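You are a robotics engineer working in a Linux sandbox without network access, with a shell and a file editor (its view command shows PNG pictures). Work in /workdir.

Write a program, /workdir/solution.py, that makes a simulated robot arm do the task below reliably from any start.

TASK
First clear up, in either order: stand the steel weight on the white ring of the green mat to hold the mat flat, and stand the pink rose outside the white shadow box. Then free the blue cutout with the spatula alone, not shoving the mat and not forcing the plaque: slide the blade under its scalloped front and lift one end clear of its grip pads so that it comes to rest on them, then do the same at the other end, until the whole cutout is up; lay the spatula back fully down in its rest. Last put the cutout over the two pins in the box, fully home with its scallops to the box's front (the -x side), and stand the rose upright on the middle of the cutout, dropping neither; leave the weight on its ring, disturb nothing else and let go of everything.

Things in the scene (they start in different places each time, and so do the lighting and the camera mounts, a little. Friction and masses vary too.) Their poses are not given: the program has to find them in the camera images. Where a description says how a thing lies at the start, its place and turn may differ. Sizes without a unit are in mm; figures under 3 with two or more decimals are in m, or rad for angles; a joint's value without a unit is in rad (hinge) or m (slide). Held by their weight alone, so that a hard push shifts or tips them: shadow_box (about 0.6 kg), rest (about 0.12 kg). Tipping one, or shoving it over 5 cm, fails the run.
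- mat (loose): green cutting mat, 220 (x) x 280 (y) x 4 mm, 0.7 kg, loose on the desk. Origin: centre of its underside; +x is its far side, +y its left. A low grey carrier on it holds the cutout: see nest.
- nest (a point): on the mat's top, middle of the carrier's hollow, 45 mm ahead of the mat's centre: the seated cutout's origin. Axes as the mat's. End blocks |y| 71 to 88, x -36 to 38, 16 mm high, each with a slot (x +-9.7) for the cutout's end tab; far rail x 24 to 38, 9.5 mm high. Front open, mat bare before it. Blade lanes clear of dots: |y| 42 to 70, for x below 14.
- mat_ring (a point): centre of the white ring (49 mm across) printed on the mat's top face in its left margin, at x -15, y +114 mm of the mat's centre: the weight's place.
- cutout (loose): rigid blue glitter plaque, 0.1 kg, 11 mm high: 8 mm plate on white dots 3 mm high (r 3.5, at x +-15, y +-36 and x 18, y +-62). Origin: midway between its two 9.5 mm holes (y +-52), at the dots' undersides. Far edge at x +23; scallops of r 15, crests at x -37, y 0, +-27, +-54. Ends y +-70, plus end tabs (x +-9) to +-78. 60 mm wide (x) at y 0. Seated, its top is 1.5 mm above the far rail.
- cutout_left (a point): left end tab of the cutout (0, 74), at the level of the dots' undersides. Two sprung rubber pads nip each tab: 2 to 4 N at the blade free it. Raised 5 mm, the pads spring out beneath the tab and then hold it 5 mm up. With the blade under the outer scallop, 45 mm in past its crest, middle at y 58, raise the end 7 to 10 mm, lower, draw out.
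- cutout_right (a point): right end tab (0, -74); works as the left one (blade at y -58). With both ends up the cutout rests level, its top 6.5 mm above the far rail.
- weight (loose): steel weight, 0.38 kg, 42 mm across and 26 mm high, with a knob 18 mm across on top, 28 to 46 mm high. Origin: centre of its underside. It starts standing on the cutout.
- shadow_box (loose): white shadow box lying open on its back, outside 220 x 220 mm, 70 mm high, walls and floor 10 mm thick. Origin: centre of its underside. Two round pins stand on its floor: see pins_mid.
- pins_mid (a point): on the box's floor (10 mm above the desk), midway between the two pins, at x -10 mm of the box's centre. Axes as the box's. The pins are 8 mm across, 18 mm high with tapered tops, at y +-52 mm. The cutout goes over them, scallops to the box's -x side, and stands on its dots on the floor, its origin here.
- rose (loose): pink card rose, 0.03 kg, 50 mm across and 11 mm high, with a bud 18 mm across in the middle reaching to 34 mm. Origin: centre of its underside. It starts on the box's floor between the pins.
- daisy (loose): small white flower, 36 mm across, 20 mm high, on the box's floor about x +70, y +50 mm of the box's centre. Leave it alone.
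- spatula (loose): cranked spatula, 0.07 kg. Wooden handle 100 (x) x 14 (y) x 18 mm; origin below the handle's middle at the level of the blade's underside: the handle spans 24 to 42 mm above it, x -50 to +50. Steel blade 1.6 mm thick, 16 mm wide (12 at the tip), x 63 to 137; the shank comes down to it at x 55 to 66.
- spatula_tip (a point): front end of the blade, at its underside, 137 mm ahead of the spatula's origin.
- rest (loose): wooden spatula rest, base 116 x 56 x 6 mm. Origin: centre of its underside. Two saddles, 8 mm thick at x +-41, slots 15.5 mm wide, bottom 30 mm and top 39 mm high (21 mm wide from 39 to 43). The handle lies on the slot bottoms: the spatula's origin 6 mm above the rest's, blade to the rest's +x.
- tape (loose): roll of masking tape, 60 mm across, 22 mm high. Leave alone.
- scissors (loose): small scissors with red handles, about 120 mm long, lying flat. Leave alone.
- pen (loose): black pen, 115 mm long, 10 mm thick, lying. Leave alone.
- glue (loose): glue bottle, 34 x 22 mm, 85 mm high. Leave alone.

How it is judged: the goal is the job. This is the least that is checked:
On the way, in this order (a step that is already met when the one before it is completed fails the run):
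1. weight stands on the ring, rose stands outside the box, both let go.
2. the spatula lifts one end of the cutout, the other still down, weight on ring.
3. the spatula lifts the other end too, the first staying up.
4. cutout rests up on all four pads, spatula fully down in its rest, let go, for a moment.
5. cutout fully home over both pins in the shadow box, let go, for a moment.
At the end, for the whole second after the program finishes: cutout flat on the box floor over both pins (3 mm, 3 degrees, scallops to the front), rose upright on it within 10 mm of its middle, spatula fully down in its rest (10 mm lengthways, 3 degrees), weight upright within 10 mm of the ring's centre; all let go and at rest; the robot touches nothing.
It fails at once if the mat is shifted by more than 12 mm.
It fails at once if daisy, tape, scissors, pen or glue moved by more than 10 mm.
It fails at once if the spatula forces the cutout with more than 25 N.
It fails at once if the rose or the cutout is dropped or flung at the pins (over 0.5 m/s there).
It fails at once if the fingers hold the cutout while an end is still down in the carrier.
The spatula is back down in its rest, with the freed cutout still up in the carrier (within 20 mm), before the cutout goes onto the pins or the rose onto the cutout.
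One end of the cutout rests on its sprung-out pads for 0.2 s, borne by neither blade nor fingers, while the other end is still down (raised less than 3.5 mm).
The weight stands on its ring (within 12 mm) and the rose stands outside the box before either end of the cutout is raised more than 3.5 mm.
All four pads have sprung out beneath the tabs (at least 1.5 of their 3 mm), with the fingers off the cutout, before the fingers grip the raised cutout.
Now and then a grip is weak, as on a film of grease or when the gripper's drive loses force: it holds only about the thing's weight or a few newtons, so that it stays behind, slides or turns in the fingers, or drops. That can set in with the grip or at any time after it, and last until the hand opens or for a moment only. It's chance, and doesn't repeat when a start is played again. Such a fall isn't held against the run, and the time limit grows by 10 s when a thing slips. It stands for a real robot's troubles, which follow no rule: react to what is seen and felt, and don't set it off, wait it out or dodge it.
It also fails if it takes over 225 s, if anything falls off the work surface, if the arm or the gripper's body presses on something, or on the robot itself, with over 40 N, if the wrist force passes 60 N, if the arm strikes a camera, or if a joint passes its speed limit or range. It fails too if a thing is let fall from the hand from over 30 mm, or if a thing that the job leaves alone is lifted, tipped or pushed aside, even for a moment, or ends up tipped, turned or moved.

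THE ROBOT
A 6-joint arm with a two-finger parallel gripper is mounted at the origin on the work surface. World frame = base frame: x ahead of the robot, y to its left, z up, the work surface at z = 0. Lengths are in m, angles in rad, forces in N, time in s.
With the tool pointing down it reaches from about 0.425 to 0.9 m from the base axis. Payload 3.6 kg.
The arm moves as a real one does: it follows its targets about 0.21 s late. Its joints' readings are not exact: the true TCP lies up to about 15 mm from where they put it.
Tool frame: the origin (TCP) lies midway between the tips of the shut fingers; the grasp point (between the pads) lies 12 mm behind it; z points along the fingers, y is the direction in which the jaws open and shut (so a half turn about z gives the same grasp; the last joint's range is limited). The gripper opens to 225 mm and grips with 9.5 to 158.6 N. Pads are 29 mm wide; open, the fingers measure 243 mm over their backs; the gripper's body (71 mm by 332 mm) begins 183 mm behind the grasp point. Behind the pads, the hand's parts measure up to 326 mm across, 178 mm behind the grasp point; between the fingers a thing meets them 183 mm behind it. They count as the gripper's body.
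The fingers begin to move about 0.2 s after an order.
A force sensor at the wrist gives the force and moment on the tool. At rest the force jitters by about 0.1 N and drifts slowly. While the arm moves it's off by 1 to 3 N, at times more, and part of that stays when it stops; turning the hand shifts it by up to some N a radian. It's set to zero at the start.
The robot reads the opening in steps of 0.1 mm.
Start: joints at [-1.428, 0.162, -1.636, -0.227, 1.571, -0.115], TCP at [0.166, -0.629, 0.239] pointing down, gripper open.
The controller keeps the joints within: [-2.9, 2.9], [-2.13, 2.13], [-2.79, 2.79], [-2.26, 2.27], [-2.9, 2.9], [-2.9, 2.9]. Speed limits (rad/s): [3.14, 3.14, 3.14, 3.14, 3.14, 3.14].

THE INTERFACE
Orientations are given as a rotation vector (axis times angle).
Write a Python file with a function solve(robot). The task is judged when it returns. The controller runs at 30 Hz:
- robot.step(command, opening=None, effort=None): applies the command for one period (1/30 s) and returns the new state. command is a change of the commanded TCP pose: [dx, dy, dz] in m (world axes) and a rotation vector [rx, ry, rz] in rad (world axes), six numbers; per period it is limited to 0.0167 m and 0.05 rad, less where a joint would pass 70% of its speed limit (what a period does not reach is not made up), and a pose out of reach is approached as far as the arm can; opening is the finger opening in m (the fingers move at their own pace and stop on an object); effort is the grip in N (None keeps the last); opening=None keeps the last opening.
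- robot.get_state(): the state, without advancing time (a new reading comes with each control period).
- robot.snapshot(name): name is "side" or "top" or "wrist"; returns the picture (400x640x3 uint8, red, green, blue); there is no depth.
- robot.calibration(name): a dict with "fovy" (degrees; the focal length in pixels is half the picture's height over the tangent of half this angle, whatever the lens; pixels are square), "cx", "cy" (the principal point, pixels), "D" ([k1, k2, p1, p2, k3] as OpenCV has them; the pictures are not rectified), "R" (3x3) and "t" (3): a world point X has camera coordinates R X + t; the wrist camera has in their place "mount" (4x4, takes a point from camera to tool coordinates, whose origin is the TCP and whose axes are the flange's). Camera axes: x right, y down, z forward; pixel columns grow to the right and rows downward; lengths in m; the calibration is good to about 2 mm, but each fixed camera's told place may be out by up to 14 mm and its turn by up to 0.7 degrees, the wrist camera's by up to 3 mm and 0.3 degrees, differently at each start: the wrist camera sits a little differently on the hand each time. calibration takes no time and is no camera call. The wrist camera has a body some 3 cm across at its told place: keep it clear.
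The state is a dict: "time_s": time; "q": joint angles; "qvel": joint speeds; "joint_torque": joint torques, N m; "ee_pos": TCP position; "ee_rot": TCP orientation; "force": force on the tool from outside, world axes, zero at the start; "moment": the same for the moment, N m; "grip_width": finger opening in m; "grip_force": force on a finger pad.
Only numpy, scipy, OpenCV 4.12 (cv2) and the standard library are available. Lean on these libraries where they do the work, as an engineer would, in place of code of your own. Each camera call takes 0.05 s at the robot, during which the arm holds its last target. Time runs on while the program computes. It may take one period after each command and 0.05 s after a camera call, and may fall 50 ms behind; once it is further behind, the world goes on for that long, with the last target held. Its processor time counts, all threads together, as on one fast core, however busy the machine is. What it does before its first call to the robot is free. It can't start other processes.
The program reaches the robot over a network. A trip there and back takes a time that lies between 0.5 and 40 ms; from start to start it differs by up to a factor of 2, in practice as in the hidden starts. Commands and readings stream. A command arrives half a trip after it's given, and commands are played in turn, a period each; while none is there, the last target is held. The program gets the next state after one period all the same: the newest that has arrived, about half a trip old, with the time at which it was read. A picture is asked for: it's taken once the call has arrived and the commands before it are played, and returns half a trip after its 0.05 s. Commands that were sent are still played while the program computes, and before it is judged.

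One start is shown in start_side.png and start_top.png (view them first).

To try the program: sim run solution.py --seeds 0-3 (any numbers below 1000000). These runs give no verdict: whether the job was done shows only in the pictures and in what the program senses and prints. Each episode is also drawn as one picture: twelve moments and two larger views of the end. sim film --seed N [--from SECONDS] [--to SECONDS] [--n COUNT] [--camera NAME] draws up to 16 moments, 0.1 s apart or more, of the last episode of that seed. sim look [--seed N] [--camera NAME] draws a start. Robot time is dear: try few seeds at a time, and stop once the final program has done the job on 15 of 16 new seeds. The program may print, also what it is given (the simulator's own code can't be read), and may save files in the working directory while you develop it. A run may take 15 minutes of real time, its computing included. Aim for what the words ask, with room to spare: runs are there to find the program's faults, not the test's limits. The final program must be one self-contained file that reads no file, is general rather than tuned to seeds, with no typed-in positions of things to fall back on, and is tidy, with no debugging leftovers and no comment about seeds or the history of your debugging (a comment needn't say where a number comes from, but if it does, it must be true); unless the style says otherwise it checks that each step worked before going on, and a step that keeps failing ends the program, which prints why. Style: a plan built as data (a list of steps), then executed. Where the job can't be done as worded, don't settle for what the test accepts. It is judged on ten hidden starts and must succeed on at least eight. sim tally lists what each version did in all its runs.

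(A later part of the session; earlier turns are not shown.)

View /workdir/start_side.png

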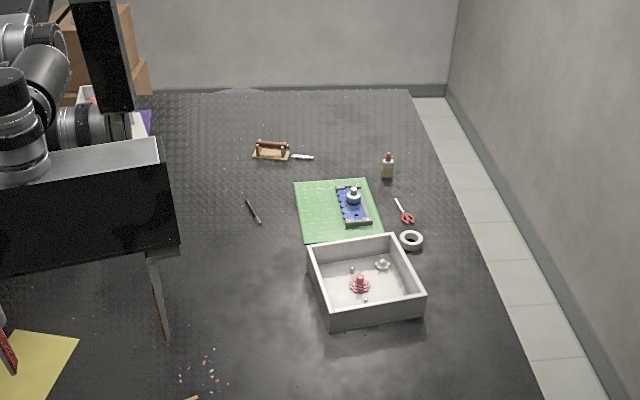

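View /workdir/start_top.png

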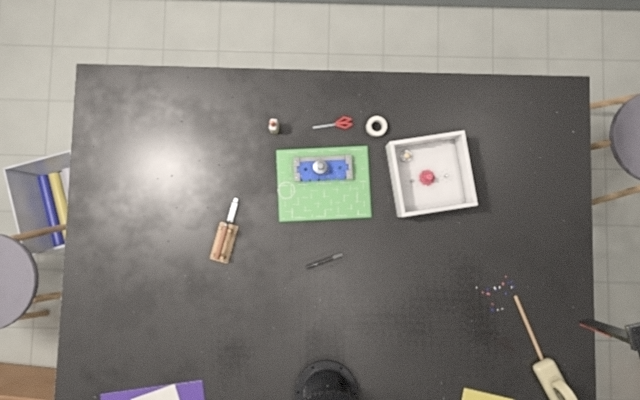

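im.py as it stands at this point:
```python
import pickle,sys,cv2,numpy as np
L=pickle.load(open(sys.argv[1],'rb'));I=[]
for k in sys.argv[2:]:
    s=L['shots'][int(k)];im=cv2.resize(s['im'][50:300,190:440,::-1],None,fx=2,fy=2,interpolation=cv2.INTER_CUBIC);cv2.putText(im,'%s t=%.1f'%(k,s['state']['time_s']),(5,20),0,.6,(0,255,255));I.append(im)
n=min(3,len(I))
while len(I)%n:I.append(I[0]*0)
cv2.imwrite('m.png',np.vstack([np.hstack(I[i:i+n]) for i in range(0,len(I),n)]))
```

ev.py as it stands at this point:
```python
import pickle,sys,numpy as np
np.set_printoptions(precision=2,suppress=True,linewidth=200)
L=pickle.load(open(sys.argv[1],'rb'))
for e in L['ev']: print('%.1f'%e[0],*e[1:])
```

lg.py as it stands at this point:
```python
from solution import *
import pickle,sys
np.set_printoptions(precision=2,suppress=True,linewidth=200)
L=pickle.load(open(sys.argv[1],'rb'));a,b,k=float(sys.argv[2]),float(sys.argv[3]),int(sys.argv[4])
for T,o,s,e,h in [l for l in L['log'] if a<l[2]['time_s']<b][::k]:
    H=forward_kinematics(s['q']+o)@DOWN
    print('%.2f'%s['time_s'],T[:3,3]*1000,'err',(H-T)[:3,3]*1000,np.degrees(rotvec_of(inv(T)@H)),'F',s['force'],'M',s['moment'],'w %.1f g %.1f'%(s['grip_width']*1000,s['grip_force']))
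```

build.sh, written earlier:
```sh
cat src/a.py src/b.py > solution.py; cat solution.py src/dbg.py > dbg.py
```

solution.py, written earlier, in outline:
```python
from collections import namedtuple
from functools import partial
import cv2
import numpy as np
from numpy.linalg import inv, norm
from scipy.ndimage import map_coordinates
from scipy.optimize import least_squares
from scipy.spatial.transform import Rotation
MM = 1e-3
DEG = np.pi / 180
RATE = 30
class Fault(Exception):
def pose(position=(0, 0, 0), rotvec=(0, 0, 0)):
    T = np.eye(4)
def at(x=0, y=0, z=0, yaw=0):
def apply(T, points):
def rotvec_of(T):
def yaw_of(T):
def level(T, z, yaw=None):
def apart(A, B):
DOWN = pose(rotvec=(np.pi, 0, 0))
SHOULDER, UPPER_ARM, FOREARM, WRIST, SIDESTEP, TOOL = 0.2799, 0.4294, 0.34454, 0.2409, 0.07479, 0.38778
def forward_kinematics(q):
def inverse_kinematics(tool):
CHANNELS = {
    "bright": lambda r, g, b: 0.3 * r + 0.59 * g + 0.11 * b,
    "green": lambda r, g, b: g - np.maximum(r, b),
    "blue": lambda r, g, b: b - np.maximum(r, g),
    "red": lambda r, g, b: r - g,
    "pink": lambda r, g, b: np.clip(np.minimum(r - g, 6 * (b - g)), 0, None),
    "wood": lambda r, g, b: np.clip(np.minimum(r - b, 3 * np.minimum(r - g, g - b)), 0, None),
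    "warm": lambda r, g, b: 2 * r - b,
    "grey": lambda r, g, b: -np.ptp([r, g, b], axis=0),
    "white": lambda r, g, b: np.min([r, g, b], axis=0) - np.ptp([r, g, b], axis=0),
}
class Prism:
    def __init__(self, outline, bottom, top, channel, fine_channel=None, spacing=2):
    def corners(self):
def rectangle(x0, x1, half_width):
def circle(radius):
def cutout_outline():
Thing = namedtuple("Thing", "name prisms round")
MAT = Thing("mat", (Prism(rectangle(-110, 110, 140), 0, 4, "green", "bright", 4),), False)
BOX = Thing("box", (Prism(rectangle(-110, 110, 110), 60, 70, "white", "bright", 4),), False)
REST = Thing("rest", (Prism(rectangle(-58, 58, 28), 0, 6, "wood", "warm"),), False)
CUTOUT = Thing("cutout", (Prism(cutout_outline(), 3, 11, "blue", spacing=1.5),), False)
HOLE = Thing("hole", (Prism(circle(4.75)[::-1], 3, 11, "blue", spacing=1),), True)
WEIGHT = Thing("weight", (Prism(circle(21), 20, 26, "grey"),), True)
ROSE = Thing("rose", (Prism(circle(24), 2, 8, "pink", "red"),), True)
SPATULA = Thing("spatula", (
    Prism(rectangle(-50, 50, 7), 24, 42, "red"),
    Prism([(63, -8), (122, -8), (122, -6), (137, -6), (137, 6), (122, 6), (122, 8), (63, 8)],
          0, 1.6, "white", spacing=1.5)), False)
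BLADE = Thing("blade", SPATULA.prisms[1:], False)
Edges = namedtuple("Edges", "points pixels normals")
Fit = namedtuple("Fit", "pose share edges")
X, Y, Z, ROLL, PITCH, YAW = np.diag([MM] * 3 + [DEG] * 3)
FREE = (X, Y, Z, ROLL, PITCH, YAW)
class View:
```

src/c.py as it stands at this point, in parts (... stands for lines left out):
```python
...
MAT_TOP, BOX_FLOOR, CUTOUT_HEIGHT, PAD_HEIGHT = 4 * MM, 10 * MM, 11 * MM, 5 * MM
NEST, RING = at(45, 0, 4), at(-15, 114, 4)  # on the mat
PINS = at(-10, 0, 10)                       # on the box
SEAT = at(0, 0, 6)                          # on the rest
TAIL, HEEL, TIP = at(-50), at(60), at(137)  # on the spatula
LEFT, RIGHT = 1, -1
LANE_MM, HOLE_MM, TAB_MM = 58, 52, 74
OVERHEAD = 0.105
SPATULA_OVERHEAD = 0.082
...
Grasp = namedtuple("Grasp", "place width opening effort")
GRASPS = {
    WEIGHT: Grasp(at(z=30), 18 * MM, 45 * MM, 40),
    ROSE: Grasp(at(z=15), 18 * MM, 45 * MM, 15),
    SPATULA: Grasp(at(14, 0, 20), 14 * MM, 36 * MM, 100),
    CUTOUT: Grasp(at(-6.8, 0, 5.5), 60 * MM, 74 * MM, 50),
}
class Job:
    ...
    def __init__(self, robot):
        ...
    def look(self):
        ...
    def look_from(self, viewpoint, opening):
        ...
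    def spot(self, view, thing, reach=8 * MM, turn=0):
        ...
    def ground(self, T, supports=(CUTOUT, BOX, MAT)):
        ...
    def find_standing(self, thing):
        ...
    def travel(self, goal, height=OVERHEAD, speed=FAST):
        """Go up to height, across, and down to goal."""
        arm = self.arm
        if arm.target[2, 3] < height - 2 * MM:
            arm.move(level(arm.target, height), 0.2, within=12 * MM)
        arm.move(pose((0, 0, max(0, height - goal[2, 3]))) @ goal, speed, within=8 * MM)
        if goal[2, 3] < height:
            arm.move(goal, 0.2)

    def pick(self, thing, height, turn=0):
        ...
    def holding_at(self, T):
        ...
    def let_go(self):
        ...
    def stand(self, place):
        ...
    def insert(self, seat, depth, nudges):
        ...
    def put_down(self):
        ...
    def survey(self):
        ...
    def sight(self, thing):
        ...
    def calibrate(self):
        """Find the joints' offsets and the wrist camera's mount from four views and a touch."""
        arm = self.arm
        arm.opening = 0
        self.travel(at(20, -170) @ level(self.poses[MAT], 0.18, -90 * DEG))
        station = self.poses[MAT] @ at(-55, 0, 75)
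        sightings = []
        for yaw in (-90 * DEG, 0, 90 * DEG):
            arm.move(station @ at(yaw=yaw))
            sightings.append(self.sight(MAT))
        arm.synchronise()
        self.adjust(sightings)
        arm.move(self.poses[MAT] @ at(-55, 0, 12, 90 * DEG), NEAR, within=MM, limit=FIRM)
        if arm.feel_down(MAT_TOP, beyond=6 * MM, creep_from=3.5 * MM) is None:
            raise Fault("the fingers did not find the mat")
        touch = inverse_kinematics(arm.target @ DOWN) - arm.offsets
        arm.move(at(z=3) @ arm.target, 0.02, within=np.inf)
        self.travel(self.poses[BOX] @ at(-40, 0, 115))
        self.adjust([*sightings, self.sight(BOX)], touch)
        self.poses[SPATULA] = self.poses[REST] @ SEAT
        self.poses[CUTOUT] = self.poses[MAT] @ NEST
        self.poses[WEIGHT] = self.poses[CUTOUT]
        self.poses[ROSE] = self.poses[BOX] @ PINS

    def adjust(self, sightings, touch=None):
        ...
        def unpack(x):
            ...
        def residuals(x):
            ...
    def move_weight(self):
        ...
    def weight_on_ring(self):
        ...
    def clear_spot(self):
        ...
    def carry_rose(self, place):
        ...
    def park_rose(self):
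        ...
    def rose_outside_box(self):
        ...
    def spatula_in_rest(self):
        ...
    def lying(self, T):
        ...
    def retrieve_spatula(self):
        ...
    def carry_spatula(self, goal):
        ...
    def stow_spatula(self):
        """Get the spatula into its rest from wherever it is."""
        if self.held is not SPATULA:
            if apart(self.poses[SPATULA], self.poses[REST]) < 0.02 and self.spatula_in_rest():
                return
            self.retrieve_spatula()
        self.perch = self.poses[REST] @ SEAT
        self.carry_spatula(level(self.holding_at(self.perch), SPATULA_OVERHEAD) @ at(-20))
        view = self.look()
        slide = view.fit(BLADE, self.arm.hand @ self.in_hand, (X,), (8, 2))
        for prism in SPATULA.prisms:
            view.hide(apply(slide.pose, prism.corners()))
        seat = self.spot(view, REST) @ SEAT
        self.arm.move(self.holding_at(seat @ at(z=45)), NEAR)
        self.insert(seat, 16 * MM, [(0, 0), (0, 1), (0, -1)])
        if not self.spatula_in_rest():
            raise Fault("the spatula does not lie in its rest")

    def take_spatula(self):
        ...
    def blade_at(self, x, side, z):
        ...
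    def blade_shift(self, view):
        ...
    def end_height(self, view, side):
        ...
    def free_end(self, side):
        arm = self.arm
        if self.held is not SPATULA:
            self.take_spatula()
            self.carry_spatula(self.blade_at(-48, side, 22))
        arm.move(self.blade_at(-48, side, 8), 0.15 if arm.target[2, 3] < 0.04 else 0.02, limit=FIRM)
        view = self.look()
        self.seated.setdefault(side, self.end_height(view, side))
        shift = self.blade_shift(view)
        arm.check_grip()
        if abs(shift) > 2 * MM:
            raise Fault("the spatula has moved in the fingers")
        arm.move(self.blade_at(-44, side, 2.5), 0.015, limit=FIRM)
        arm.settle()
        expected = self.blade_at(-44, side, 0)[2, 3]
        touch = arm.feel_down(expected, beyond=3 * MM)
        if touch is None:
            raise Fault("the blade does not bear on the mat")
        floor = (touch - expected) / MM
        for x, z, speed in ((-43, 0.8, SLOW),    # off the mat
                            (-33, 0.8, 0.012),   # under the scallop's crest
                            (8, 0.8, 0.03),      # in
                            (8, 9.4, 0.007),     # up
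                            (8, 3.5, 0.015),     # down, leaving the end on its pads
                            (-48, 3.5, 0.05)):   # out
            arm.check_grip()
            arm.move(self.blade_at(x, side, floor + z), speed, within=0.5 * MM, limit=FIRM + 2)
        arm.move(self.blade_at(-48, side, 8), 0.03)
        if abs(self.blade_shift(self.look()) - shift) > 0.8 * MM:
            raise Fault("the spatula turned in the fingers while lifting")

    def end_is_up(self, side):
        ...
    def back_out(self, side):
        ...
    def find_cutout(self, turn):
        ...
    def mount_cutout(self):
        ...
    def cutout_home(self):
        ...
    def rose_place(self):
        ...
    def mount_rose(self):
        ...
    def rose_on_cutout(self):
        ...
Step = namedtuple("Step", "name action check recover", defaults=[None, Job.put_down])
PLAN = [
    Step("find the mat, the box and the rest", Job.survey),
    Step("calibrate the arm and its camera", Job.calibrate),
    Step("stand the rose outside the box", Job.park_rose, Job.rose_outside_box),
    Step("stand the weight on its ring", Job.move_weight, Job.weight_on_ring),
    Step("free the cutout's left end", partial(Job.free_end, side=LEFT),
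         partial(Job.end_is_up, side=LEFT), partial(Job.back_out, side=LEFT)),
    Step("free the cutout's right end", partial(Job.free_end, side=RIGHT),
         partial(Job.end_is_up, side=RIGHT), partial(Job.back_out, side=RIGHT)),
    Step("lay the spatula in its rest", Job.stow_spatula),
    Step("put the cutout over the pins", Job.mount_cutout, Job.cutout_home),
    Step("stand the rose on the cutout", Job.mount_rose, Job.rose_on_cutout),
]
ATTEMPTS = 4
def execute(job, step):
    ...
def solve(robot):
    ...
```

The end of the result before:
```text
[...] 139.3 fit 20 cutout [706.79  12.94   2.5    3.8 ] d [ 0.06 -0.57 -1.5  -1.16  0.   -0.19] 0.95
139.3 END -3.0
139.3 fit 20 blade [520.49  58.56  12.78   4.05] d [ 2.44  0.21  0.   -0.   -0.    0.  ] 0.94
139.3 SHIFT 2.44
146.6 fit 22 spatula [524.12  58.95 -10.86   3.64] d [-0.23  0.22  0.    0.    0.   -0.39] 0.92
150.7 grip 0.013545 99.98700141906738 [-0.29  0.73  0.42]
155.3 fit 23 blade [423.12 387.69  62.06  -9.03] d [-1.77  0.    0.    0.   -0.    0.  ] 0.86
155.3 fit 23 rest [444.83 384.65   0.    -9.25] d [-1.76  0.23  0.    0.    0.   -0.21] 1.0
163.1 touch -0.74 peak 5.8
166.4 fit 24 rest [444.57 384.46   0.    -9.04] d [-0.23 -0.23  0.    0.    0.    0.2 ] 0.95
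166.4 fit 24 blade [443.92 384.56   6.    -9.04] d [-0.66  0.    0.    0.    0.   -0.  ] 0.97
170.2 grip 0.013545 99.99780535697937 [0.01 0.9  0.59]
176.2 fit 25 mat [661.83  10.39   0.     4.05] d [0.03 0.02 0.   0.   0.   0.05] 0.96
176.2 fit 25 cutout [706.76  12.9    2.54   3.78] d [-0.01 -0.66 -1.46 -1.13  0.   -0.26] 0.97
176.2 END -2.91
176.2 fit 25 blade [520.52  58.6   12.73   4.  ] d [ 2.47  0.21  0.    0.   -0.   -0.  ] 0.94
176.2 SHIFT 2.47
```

```bash
cd /workdir; python3 im.py d/r_21966981.pkl 6 10 11 12 13 14; sim film --seed 2 --from 66 --to 80 --n 12 --camera side
```

View /workdir/m.png

```text
picture: /workdir/pics/part_0_2.png
```

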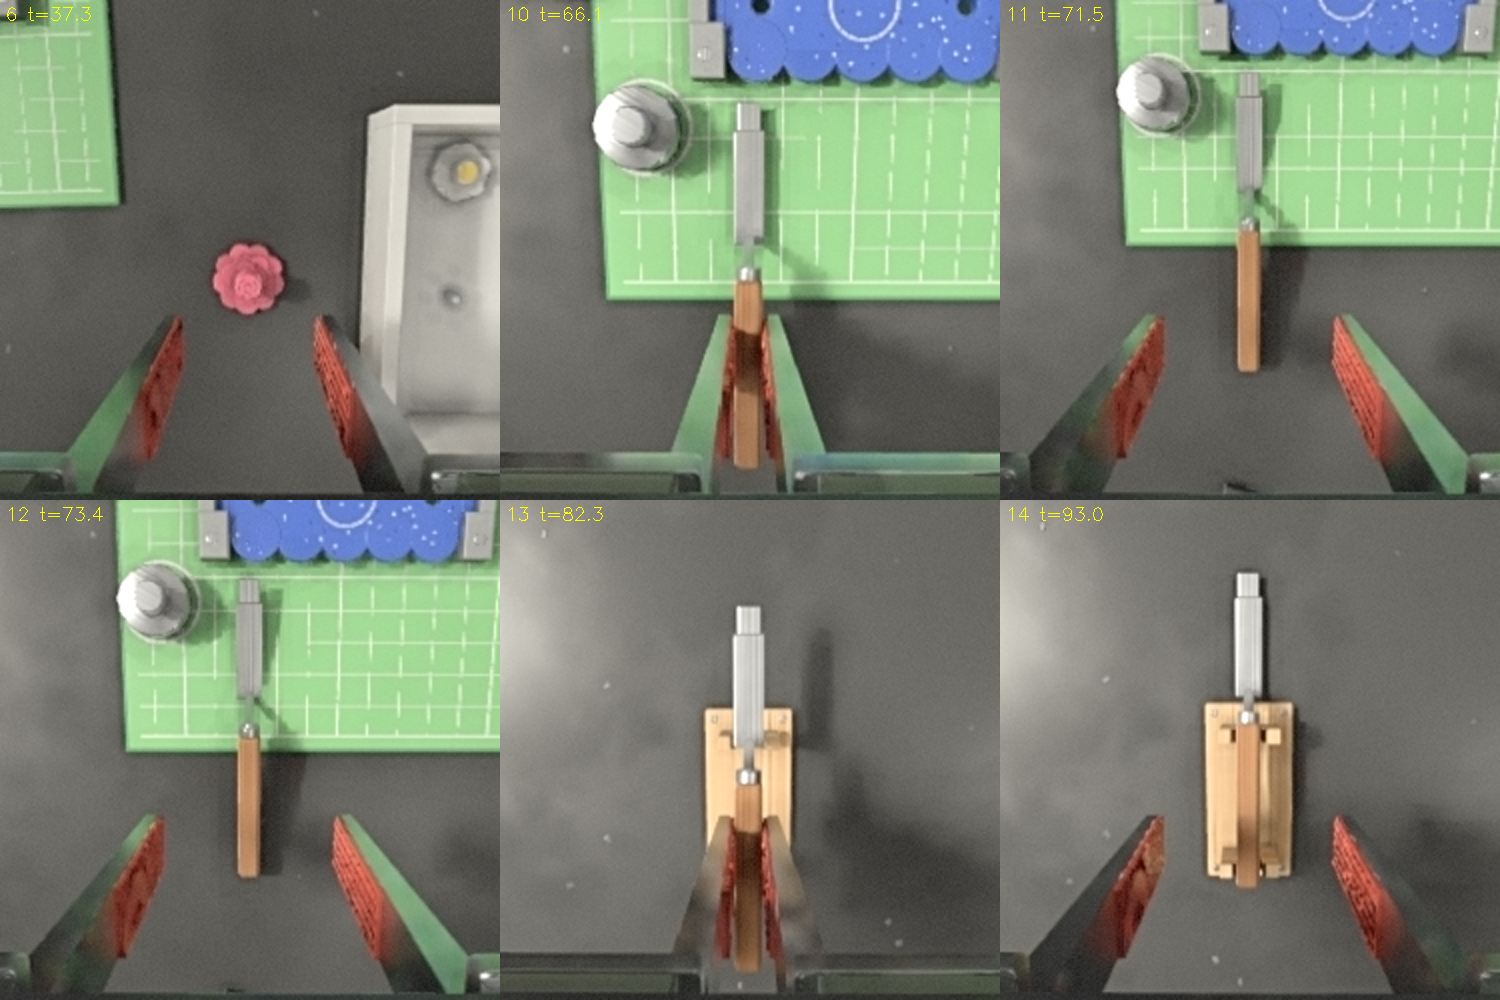

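```bash
cd /workdir; cat > t2.py <<'E'
from solution import *
import pickle
B2=Thing('b',(Prism(BLADE.prisms[0].outline/MM,0,1.6,'grey',spacing=1),),False)
for f,ks in(('d/r_21866276.pkl',((11,1),(12,1),(13,-1),(14,-1))),('d/r_21966981.pkl',((10,1),(15,1),(20,1),(25,1)))):
    L=pickle.load(open(f,'rb'))
    for k,side in ks:
        s=L['shots'][k];v=View(s['im'],s['cal'],s['cam']);hide_hand(v,s['hand']@DOWN,.014)
        j=Job.__new__(Job);j.poses={MAT:s['poses']['mat']};e=s['hand']@s['in_hand']
        print(k,round(j.end_height(v,side)*1000,2),[round((inv(e)@v.fit(b,e,(X,Y),(6,2)).pose)[0,3]*1000,2) for b in(BLADE,B2)])
E
python3 t2.py; cat > ed.py <<'E'
class F:
    def __init__(s,p): s.p=p;s.s=open(p).read()
    def sub(s,a,b):
        assert s.s.count(a)==1,(a,s.s.count(a));s.s=s.s.replace(a,b);open(s.p,'w').write(s.s)
    def block(s,a,b,new):
        i=s.s.index(a);j=s.s.index(b,i);s.s=s.s[:i]+new+s.s[j:];open(s.p,'w').write(s.s)
a,b,c=F('src/a.py'),F('src/b.py'),F('src/c.py')
E
python3 - <<'E'
from ed import *
c.s=c.s.replace("-48,","-55,")
c.block('        """Go up to height','        if arm.target[2, 3] < height','''        """Go up to height, across, and down to goal; straight there if it is all but above or below."""
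        arm = self.arm
        if apart(arm.target, goal) < 0.03 and abs(yaw_of(inv(arm.target) @ goal)) < 10 * DEG:
            arm.move(goal, 0.2)
            return
''')
c.sub('''        for prism in SPATULA.prisms:
            view.hide(apply(slide.pose, prism.corners()))''','''        if slide.share > 0.55:
            self.in_hand = inv(self.arm.hand) @ slide.pose
        for prism in SPATULA.prisms:
            view.hide(apply(self.arm.hand @ self.in_hand, prism.corners()))''')
c.sub("at(-55, 0, 12, 90 * DEG), NEAR,","at(-55, 0, 11, 90 * DEG), NEAR,")
E
```

```text
11 -2.81 [np.float64(0.07), np.float64(0.74)]
12 3.52 [np.float64(0.16), np.float64(0.33)]
13 1.15 [np.float64(0.6), np.float64(2.26)]
14 6.61 [np.float64(0.26), np.float64(1.52)]
10 -2.65 [np.float64(2.42), np.float64(-0.46)]
15 -2.68 [np.float64(2.47), np.float64(0.59)]
20 -3.0 [np.float64(2.44), np.float64(0.52)]
25 -2.91 [np.float64(2.47), np.float64(0.47)]
```

```bash
cd /workdir; sed -i 's/- shift) > 0.8 \* MM/- shift) > 1.2 * MM/' src/c.py; sh build.sh; cat > sm.py <<'E'
import pickle,sys,numpy as np
np.set_printoptions(precision=1,suppress=True,linewidth=250)
for f in sys.argv[1:]:
    L=pickle.load(open(f,'rb'));E=L['ev'];print(f)
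    print(' touch',[(e[2] and float(e[2]),e[4]) for e in E if e[1]=='touch'])
    print(' END',[float(e[2]) for e in E if e[1]=='END'],'SHIFT',[float(e[2]) for e in E if e[1]=='SHIFT'])
    F=[e for e in E if e[1]=='fit'];print(' minshare',{n:min(e[-1] for e in F if e[3]==n and e[2]) for n in sorted({e[3] for e in F if e[2]})})
    print(' inhand',[e[6][[0,1,5]] for e in F if e[3]=='hole'],'home',[e[6][[0,1,2,5]] for e in F if e[3]=='cutout'][-1:],'box',*[e[4][[0,1,3]] for e in F if e[3]=='box'][-2:],'mat',*[e[4][[0,1]] for e in F if e[3]=='mat' and e[2]>4])
    w=[(l[2]['time_s'],l[4],l[2]['grip_force']) for l in L['log'] if l[4] and 0.05<l[2]['grip_force']<.5*l[3]]
    g=[]
    for x in w:
        if g and x[0]-g[-1][1]<.2:g[-1][1]=x[0];g[-1][3]=x[2]
        else:g.append([x[0],x[0],x[1],x[2]])
    print(' weak',[(round(a,1),round(b,1),n,round(f,1)) for a,b,n,f in g if b>a],'minq3 %.2f'%min(l[2]['q'][2] for l in L['log']))
E
cat > go.sh <<'E'
sim run ${2:-dbg.py} --seeds $1 > out.txt; grep -v "done: \(find\|cal\|stand the rose out\|stand the w\|free\|lay\|put\)" out.txt; python3 sm.py $(grep -o 'd/r_.*pkl' out.txt)
E
sh go.sh 2-4
```

```text
seed 2: stopped at 123.06 s: the force at the wrist passed 60 N (123.06 s, 1.21 s of it while the program computed)
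  peaks (forces smoothed over 0.04 s; joint_speed as a share of its limit): {'wrist_N': 62.83, 'joint_speed': 0.49}
  printed:
     42.6 s  could not stand the weight on its ring: it slipped out of the fingers
    117.6 s  could not put the cutout over the pins: the grip has lost its force
    117.9 s  while recovering: it slipped out of the fingers
    Traceback (most recent call last):
      File "/workdir/dbg.py", line 1001, in solve
        try: _solve(robot)
             ~~~~~~^^^^^^^
      File "/workdir/dbg.py", line 974, in solve
        if not execute(job, step):
               ~~~~~~~^^^^^^^^^^^
      File "/workdir/dbg.py", line 955, in execute
        step.action(job)
        ~~~~~~~~~~~^^^^^
      File "/workdir/dbg.py", line 902, in mount_cutout
        self.pick(CUTOUT, 0.092, side * 90 * DEG)
        ~~~~~~~~~^^^^^^^^^^^^^^^^^^^^^^^^^^^^^^^^
      File "/workdir/dbg.py", line 564, in pick
        arm.move(at(z=7) @ hand, 0.04, within=2 * MM, limit=FIRM)
        ~~~~~~~~^^^^^^^^^^^^^^^^^^^^^^^^^^^^^^^^^^^^^^^^^^^^^^^^^
      File "/workdir/dbg.py", line 403, in move
        self.wait(0.4)
        ~~~~~~~~~^^^^^
      File "/workdir/dbg.py", line 377, in wait
        self.step()
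        ~~~~~~~~~^^
      File "/workdir/dbg.py", line 989, in g
        r=f(self,*a,**k);after(self,r,*a,**k);return r
      File "/workdir/dbg.py", line 368, in step
        self.state = self.robot.step(command, opening=self.opening, effort=self.effort)
                     ~~~~~~~~~~~~~~~^^^^^^^^^^^^^^^^^^^^^^^^^^^^^^^^^^^^^^^^^^^^^^^^^^^
    Over: ended
    
    d/r_22002945.pkl
seed 3: ran (152.8 s, 1.32 s of it while the program computed)
  peaks (forces smoothed over 0.04 s; joint_speed as a share of its limit): {'wrist_N': 11.92, 'joint_speed': 0.54}
  printed:
     42.8 s  could not stand the weight on its ring: the grip has lost its force
    151.1 s  done: stand the rose on the cutout
    d/r_22005932.pkl
seed 4: ran (143.4 s, 1.17 s of it while the program computed)
  peaks (forces smoothed over 0.04 s; joint_speed as a share of its limit): {'wrist_N': 10.06, 'joint_speed': 0.53}
  printed:
    141.7 s  done: stand the rose on the cutout
    d/r_22004036.pkl
seed 2 drawn, picture: /workdir/pics/film_13_2.png
seed 3 drawn, picture: /workdir/pics/film_13_3.png
seed 4 drawn, picture: /workdir/pics/film_13_4.png
3 run
d/r_22002945.pkl
 touch [(0.46, 7.1), (-0.22, 3.4), (-0.06, 3.2), (-0.74, 2.0), (-0.69, 2.0), (-0.01, 6.7)]
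 END [-4.21, 1.72, -0.91, 2.29] SHIFT [-0.67, -0.77, -0.88, -0.71]
 minshare {'blade': 0.88, 'box': 1.0, 'cutout': 0.6, 'mat': 0.83, 'rest': 0.94, 'rose': 0.97, 'weight': 0.79}
 inhand [] home [array([-3. , -0.7, 14.4,  0.2])] box [ 525.9 -414.4    2.9] [ 525.9 -414.3    2.9] mat [661.5  10.5] [661.4  10.5] [661.9  11.3] [661.7  11.3]
 weak [(117.6, 117.7, 'cutout', 7.7)] minq3 -2.33
d/r_22005932.pkl
 touch [(-0.24, 9.9), (-0.34, 2.9), (-0.02, 3.4), (-0.15, 2.2), (-0.07, 2.1), (-0.16, 6.3), (-0.27, 5.0), (0.04, 3.1)]
 END [-1.2, 3.57, 0.66, 7.27] SHIFT [-0.68, -0.63, -0.53, -0.6]
 minshare {'blade': 0.93, 'box': 1.0, 'cutout': 0.84, 'hole': 1.0, 'mat': 0.92, 'rest': 0.93, 'rose': 0.95, 'weight': 0.91}
 inhand [array([0.5, 0.3, 0. ])] home [array([ 0.2, -0.6, -2.5,  0. ])] box [611.5 270.2  10.5] [611.5 270.3  10.5] mat [572.4 -86.7] [572.6 -86.7] [572.  -87.2] [572.2 -87.2]
 weak [] minq3 -2.56
d/r_22004036.pkl
 touch [(2.54, 8.1), (0.43, 3.7), (-0.02, 3.4), (0.4, 3.1), (0.58, 3.1), (-0.17, 6.6), (-0.43, 5.9), (-0.62, 3.3)]
 END [-1.62, 3.57, 0.44, 5.39] SHIFT [-0.18, -0.18, -0.17, -0.13]
 minshare {'blade': 0.95, 'box': 0.99, 'cutout': 0.85, 'hole': 1.0, 'mat': 0.92, 'rest': 0.95, 'rose': 0.99, 'weight': 0.89}
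 inhand [array([-0.2,  0.3, -0. ])] home [array([ 0.6, -0.2, -1.7, -0.1])] box [534.3 417.5  -2.9] [534.3 417.5  -2.9] mat [555.7 114. ] [555.  113.9] [554.6 112.8] [555.1 112.8]
 weak [] minq3 -2.60
```

```bash
cd /workdir; f=d/r_22002945.pkl; python3 ev.py $f | tail -32; python3 lg.py $f 41.3 42.7 3;echo;  python3 lg.py $f 115.5 118 3; echo; python3 lg.py $f 122.4 124 2; echo; python3 lg.py d/r_22005932.pkl 42 43.5 3; python3 im.py $f 13 14 15 16 19 20
```

View /workdir/m.png

View /workdir/pics/film_13_4.png

```text
70.3 fit 11 blade [510.34  58.05  12.8    4.07] d [-0.67  0.26  0.    0.    0.    0.  ] 0.96
70.3 SHIFT -0.67
74.1 touch -0.74 peak 2.0
82.4 fit 12 blade [510.03  58.48  12.69   4.01] d [-0.77  0.27  0.   -0.   -0.   -0.  ] 0.94
82.4 SHIFT -0.77
82.5 fit 13 mat [661.41  10.49   0.     4.01] d [-0.1  -0.01  0.    0.    0.   -0.01] 0.95
82.5 fit 13 cutout [706.09  13.47   4.86   4.08] d [-0.22 -0.15  0.86  0.67  0.    0.07] 0.99
82.5 END 1.72
84.2 fit 14 mat [661.87  11.31   0.     4.09] d [0.52 0.79 0.   0.   0.   0.09] 0.84
84.2 fit 14 cutout [706.51  14.95   3.54   3.85] d [-0.22  0.44 -0.46  0.35 -0.   -0.24] 0.97
84.2 END -0.91
84.2 fit 14 blade [517.85 -57.46  12.7    4.02] d [-0.88  0.28 -0.    0.   -0.    0.  ] 0.94
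84.2 SHIFT -0.88
88.6 touch -0.69 peak 2.0
96.8 fit 15 blade [518.65 -57.    12.72   4.09] d [-0.71  0.28  0.    0.   -0.   -0.  ] 0.95
96.8 SHIFT -0.71
97.0 fit 16 mat [661.71  11.33   0.     4.04] d [-0.16  0.02  0.    0.    0.   -0.05] 0.83
97.0 fit 16 cutout [706.29  15.79   5.14   3.79] d [-0.22  1.32  1.14 -0.89 -0.   -0.24] 0.89
97.0 END 2.29
100.0 fit 17 blade [424.44 387.63  62.05  -9.17] d [-0.16 -0.    0.   -0.   -0.   -0.  ] 0.88
100.0 fit 17 rest [444.49 384.52   0.    -9.19] d [-2.03  0.16  0.    0.    0.   -0.02] 1.0
107.0 touch -0.01 peak 6.7
109.1 fit 18 rest [444.29 384.3    0.    -9.02] d [-0.16 -0.25  0.    0.    0.    0.17] 0.94
109.1 fit 18 blade [444.99 384.19   6.    -9.02] d [ 0.72  0.    0.    0.    0.   -0.  ] 0.97
112.6 fit 19 cutout [706.75  13.71   9.26   4.06] d [ 0.14  0.04  0.26  0.    0.   -0.  ] 1.0
112.6 fit 19 cutout [706.47  13.63   9.1    4.06] d [-0.28 -0.07 -0.16  0.02  1.98  0.  ] 1.0
112.6 fit 19 cutout [706.74  13.75   9.     4.06] d [0.28 0.11 0.   0.   0.   0.  ] 1.0
116.0 grip 0.058695 49.99819904565811 [0.34 0.12 0.07]
119.9 fit 20 cutout [688.36  12.72 -23.54   3.89] d [ -0.65   0.07 -32.54   0.     0.    -0.17] 0.6
119.9 fit 20 cutout [693.06  12.65  14.98   3.55] d [  4.69  -0.39  38.52   0.57 -29.35  -0.26] 0.97
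121.2 fit 21 cutout [689.6   12.69 -19.46   3.9 ] d [  0.55   0.25 -28.46   0.     0.     0.45] 0.65
121.2 fit 21 cutout [686.69  11.75  -5.06   4.  ] d [-2.97 -0.75 14.4   0.69 25.22  0.16] 0.89
41.33 [705.68  20.18  45.  ] err [-0.01 -0.25  0.04] [-0.03 -0.   -0.  ] F [-0.29  1.26  0.19] M [-0.07  0.02 -0.  ] w 37.7 g 0.0
41.43 [705.68  20.18  45.  ] err [-0.   -0.26  0.02] [-0.03 -0.   -0.  ] F [-0.09  1.24  0.33] M [-0.07  0.01 -0.01] w 24.9 g 0.0
41.53 [705.68  20.18  45.  ] err [-0.02 -0.23  0.02] [-0.03 -0.    0.  ] F [-0.17  0.85 -0.17] M [-0.15  0.    0.  ] w 17.3 g 40.0
41.63 [705.68  20.18  45.  ] err [-0.01 -0.23  0.02] [-0.03 -0.    0.  ] F [-0.19  0.65 -0.3 ] M [-0.16 -0.02  0.01] w 17.3 g 40.0
41.73 [705.68  20.18  45.48] err [-0.01 -0.24 -0.46] [-0.03 -0.    0.  ] F [-0.25  1.14  0.18] M [-0.05  0.02 -0.  ] w 17.5 g 20.8
41.83 [705.68  20.18  47.4 ] err [-0.02 -0.22 -2.39] [-0.03 -0.    0.  ] F [-0.2   0.91  0.1 ] M [-0.06  0.03 -0.01] w 17.5 g 20.1
41.93 [705.68  20.18  49.8 ] err [-0.08 -0.24 -4.63] [-0.03  0.   -0.  ] F [ 1.52  1.13 -0.66] M [-0.12 -0.31 -0.  ] w 17.5 g 20.1
42.03 [705.68  20.18  52.2 ] err [-0.69 -0.19 -5.78] [-0.02  0.08  0.  ] F [-0.41  0.32 -1.63] M [-0.32  0.03 -0.  ] w 17.5 g 20.1
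42.13 [705.68  20.18  54.6 ] err [-0.33 -0.19 -5.63] [-0.02  0.04  0.  ] F [-0.71  1.38 -1.21] M [ 0.07  0.08 -0.02] w 17.3 g 20.1
42.23 [705.68  20.18  56.52] err [-0.03 -0.22 -4.91] [-0.03 -0.    0.  ] F [-0.12  1.61 -0.88] M [ 0.15  0.07 -0.02] w 17.2 g 20.1
42.33 [705.68  20.18  57.4 ] err [ 0.1  -0.23 -3.38] [-0.03 -0.02  0.  ] F [-0.21  1.21 -0.22] M [ 0.1   0.04 -0.  ] w 16.8 g 20.1
42.43 [705.68  20.18  61.  ] err [ 0.19 -0.24 -5.09] [-0.03 -0.03  0.  ] F [-0.14  1.55 -0.73] M [ 0.16  0.02 -0.  ] w 16.3 g 20.1
42.53 [705.68  20.18  65.8 ] err [ 0.25 -0.24 -8.06] [-0.03 -0.04  0.  ] F [-5.47  2.8  17.91] M [ 0.19  1.09 -0.01] w 14.7 g 25.5
42.67 [707.46  19.99  60.23] err [-1.14  0.04  2.3 ] [ 0.02  0.15 -0.  ] F [-1.22  0.44  0.86] M [-0.06  0.14  0.  ] w 1.0 g 0.0

115.53 [699.96  13.27  14.5 ] err [-0.   -0.06  0.05] [ 0.   -0.01  0.  ] F [-0.18  0.15  0.24] M [-0.07 -0.   -0.01] w 74.0 g 0.0
115.62 [699.96  13.27  14.5 ] err [-0.01 -0.07  0.03] [ 0.   -0.01  0.  ] F [-0.04 -0.04  0.19] M [-0.07 -0.01 -0.01] w 74.0 g 0.0
115.72 [699.96  13.27  14.5 ] err [-0.01 -0.06  0.04] [ 0.   -0.01  0.  ] F [-0.41  0.07  0.86] M [-0.06  0.09  0.02] w 73.0 g 0.0
115.83 [699.96  13.27  14.5 ] err [-0.02 -0.05  0.03] [-0.   -0.01  0.  ] F [-0.51  0.09  0.86] M [-0.05  0.09 -0.01] w 62.6 g 0.0
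115.92 [699.96  13.27  14.5 ] err [-0.01 -0.08  0.05] [ 0.   -0.01 -0.  ] F [0.01 0.   0.06] M [-0.06 -0.11  0.  ] w 58.7 g 50.0
116.03 [699.96  13.27  14.56] err [-0.   -0.1  -0.03] [ 0.   -0.01 -0.  ] F [ 0.31  0.11 -0.04] M [-0.05 -0.17 -0.  ] w 58.7 g 50.0
116.12 [699.96  13.27  15.15] err [-0.   -0.06 -0.63] [ 0.   -0.01  0.  ] F [0.39 0.04 0.15] M [-0.05 -0.14 -0.  ] w 58.7 g 50.0
116.22 [699.96  13.27  16.12] err [-0.01 -0.06 -1.58] [ 0.   -0.01  0.  ] F [0.32 0.05 0.03] M [-0.04 -0.17 -0.02] w 58.7 g 50.0
116.33 [699.96  13.27  17.09] err [-0.21 -0.06 -2.34] [-0.02 -0.01 -0.  ] F [ 1.3   0.07 -1.24] M [-0.12 -0.59 -0.14] w 58.7 g 50.0
116.42 [700.05  13.27  18.07] err [-0.32 -0.06 -2.36] [-0.02 -0.   -0.  ] F [ 1.04  0.39 -1.42] M [-0.04 -0.5  -0.09] w 58.7 g 50.0
116.53 [700.06  13.27  19.04] err [-0.26 -0.05 -2.26] [-0.02 -0.    0.  ] F [-0.07 -0.05 -0.79] M [-0.08 -0.05 -0.01] w 58.7 g 50.0
116.62 [700.06  13.27  20.01] err [-0.14 -0.07 -2.17] [-0.01 -0.01  0.  ] F [-0.5  -0.08 -0.82] M [-0.06 -0.01 -0.01] w 58.7 g 50.0
116.72 [700.06  13.27  20.99] err [-0.01 -0.08 -2.09] [ 0.01 -0.01  0.  ] F [ 0.21 -0.22 -0.7 ] M [-0.06  0.    0.  ] w 58.7 g 50.0
116.83 [700.06  13.27  21.96] err [ 0.05 -0.1  -2.07] [ 0.01 -0.01 -0.  ] F [ 0.1  -0.29 -0.79] M [-0.05 -0.    0.  ] w 58.7 g 50.0
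116.92 [700.06  13.27  22.93] err [ 0.04 -0.08 -2.11] [ 0.01 -0.01  0.  ] F [ 0.2  -0.06 -0.88] M [-0.06 -0.02  0.01] w 58.7 g 50.0
117.03 [700.06  13.27  23.91] err [ 0.03 -0.08 -2.16] [ 0.01 -0.01  0.  ] F [ 0.16 -0.34 -0.67] M [-0.07  0.   -0.01] w 58.7 g 50.0
117.12 [700.06  13.27  24.88] err [ 0.03 -0.09 -2.18] [ 0.01 -0.01 -0.  ] F [ 0.   -0.18 -0.73] M [-0.07  0.01 -0.02] w 58.7 g 50.0
117.22 [700.06  13.27  25.85] err [-0.   -0.06 -2.23] [ 0.   -0.01  0.  ] F [-0.31 -0.15 -0.82] M [-0.08 -0.01 -0.  ] w 58.7 g 50.0
117.33 [700.06  13.27  26.44] err [ 0.   -0.07 -1.84] [ 0.   -0.01  0.  ] F [ 0.09 -0.22 -0.67] M [-0.08 -0.01 -0.  ] w 58.7 g 50.0
117.42 [700.06  13.27  27.86] err [ 0.01 -0.1  -2.37] [ 0.   -0.01 -0.  ] F [-0.12 -0.1  -0.67] M [-0.06 -0.01  0.01] w 58.7 g 50.0
117.53 [700.06  13.27  33.28] err [-0.05 -0.08 -7.06] [-0.   -0.01 -0.  ] F [-0.17  0.33 -1.24] M [-0.07  0.   -0.  ] w 58.7 g 50.0
117.62 [700.05  13.27  37.46] err [-0.22 -0.07 -9.44] [-0.03 -0.   -0.  ] F [-0.34 -0.23 -2.08] M [-0.07 -0.    0.  ] w 59.6 g 9.1
117.72 [700.02  13.27  36.48] err [-0.18 -0.06 -4.86] [-0.02 -0.    0.  ] F [ 0.86 -0.63  2.8 ] M [-0.09 -0.13  0.01] w 58.0 g 49.8
117.83 [699.99  13.27  35.49] err [-1.54  0.05 -4.43] [-0.22  0.02  0.  ] F [-0.55  0.06  0.33] M [-0.07  0.01 -0.  ] w 32.6 g 0.0
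117.96 [699.98  13.27  35.16] err [-1.72  0.09 -3.5 ] [-0.22  0.03  0.  ] F [-2.59  0.35  8.39] M [-0.05  1.22 -0.01] w 19.5 g 42.8

122.42 [682.9   11.39  30.81] err [1.49 1.09 3.98] [ 0.59  0.09 -0.1 ] F [0.39 0.29 0.35] M [-0.01 -1.58  0.01] w 74.0 g 0.0
122.48 [682.9   11.39  30.55] err [1.11 0.75 3.25] [ 0.39  0.06 -0.09] F [ 0.32 -0.12  0.17] M [-0.01 -1.59  0.01] w 74.0 g 0.0
122.55 [682.9   11.39  29.24] err [0.78 0.53 3.73] [ 0.26  0.04 -0.09] F [ 0.33 -0.    0.51] M [-0.01 -1.59  0.01] w 74.0 g 0.0
122.62 [682.9   11.39  26.88] err [0.39 0.39 5.02] [ 0.16  0.03 -0.08] F [0.26 0.25 0.17] M [ 0.  -1.6  0. ] w 74.0 g 0.0
122.68 [682.9   11.39  24.25] err [0.02 0.28 6.66] [ 0.08  0.03 -0.08] F [ 0.17 -0.3   0.43] M [-0.  -1.6  0. ] w 74.0 g 0.0
122.75 [682.9   11.39  21.63] err [-0.09  0.2   8.22] [ 0.02  0.02 -0.08] F [-1.03  0.23 -0.72] M [ 0.   -1.52 -0.01] w 74.0 g 0.0
122.82 [682.9   11.39  19.  ] err [1.03 0.07 9.47] [ 0.13  0.   -0.08] F [ 0.71 -0.43  0.52] M [-0.01 -1.63 -0.01] w 74.0 g 0.0
122.88 [682.9   11.39  16.38] err [1.13 0.01 9.76] [ 0.14 -0.01 -0.08] F [ 0.72 -0.34 -0.09] M [-0.01 -1.59 -0.01] w 74.0 g 0.0
122.95 [682.9   11.39  13.75] err [ 0.92 -0.03  9.8 ] [ 0.11 -0.01 -0.08] F [-3.44  0.99 26.78] M [ 0.21  2.72 -0.13] w 73.9 g 16.0
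123.02 [683.67  11.41  24.54] err [ 0.56 -0.07 -1.48] [ 0.08 -0.01 -0.  ] F [-21.68   3.    56.1 ] M [ 0.71 11.91 -0.43] w 73.7 g 28.1

42.03 [ 613.65 -117.31   45.  ] err [-0.19  0.14 -0.12] [ 0.02 -0.01 -0.  ] F [-0.6   0.37  0.33] M [-0.09  0.    0.  ] w 45.0 g 0.0
42.13 [ 613.65 -117.31   45.  ] err [-0.2   0.14 -0.13] [ 0.02 -0.01  0.  ] F [-0.44  0.15  0.41] M [-0.09  0.01 -0.01] w 45.0 g 0.0
42.23 [ 613.65 -117.31   45.  ] err [-0.21  0.13 -0.14] [ 0.02 -0.01 -0.  ] F [-0.54  0.5   0.35] M [-0.06 -0.01 -0.01] w 44.0 g 0.0
42.33 [ 613.65 -117.31   45.  ] err [-0.22  0.16 -0.16] [ 0.02 -0.    0.  ] F [-0.51  0.45  0.23] M [-0.06  0.    0.01] w 33.5 g 0.0
42.43 [ 613.65 -117.31   45.  ] err [-0.19  0.14 -0.12] [ 0.02 -0.01  0.  ] F [-0.6   0.42  0.35] M [-0.04 -0.01  0.  ] w 20.4 g 0.0
42.53 [ 613.65 -117.31   45.  ] err [-0.24  0.03 -0.13] [ 0.   -0.01 -0.  ] F [-0.64 -0.03  0.1 ] M [-0.14  0.   -0.  ] w 17.3 g 40.0
42.63 [ 613.65 -117.31   45.  ] err [-0.21  0.02 -0.11] [ 0.   -0.01 -0.  ] F [-0.58  0.35  1.04] M [-0.    0.02 -0.  ] w 17.7 g 16.5
42.73 [ 613.65 -117.31   45.  ] err [-0.25  0.02 -0.15] [ 0.   -0.01 -0.  ] F [-0.63  0.39  0.85] M [0.02 0.03 0.01] w 17.9 g 9.1
42.83 [ 613.41 -117.3    44.86] err [0.02 0.01 0.02] [-0. -0.  0.] F [-0.69  0.33  0.91] M [ 0.    0.02 -0.  ] w 17.9 g 8.9
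42.93 [ 613.41 -117.3    44.86] err [-0.01  0.01 -0.01] [-0.  0.  0.] F [-0.66  0.35  0.98] M [ 0.02  0.02 -0.  ] w 17.9 g 8.9
43.03 [ 613.41 -117.3    44.86] err [0.02 0.02 0.02] [-0. -0.  0.] F [-0.63  0.37  0.95] M [-0.    0.02 -0.01] w 17.9 g 8.9
43.13 [ 613.41 -117.3    44.86] err [-0.04  0.03 -0.04] [-0.   -0.01  0.  ] F [-0.26 -0.22  0.27] M [-0.09 -0.04  0.01] w 25.3 g 0.0
43.23 [ 613.41 -117.3    44.86] err [-0.28  0.12 -0.28] [-0.  0.  0.] F [-0.48  0.17  0.3 ] M [-0.09  0.01  0.  ] w 32.8 g 0.0
43.33 [ 613.41 -117.3    47.59] err [-0.37  0.13 -3.06] [-0.    0.01  0.  ] F [-0.52  0.07  0.45] M [-0.08  0.    0.01] w 33.8 g 0.0
43.43 [ 613.41 -117.3    53.95] err [-0.38  0.13 -9.38] [-0.    0.01  0.  ] F [-1.62  0.06 -1.78] M [-0.09  0.12  0.01] w 33.9 g 0.0
```

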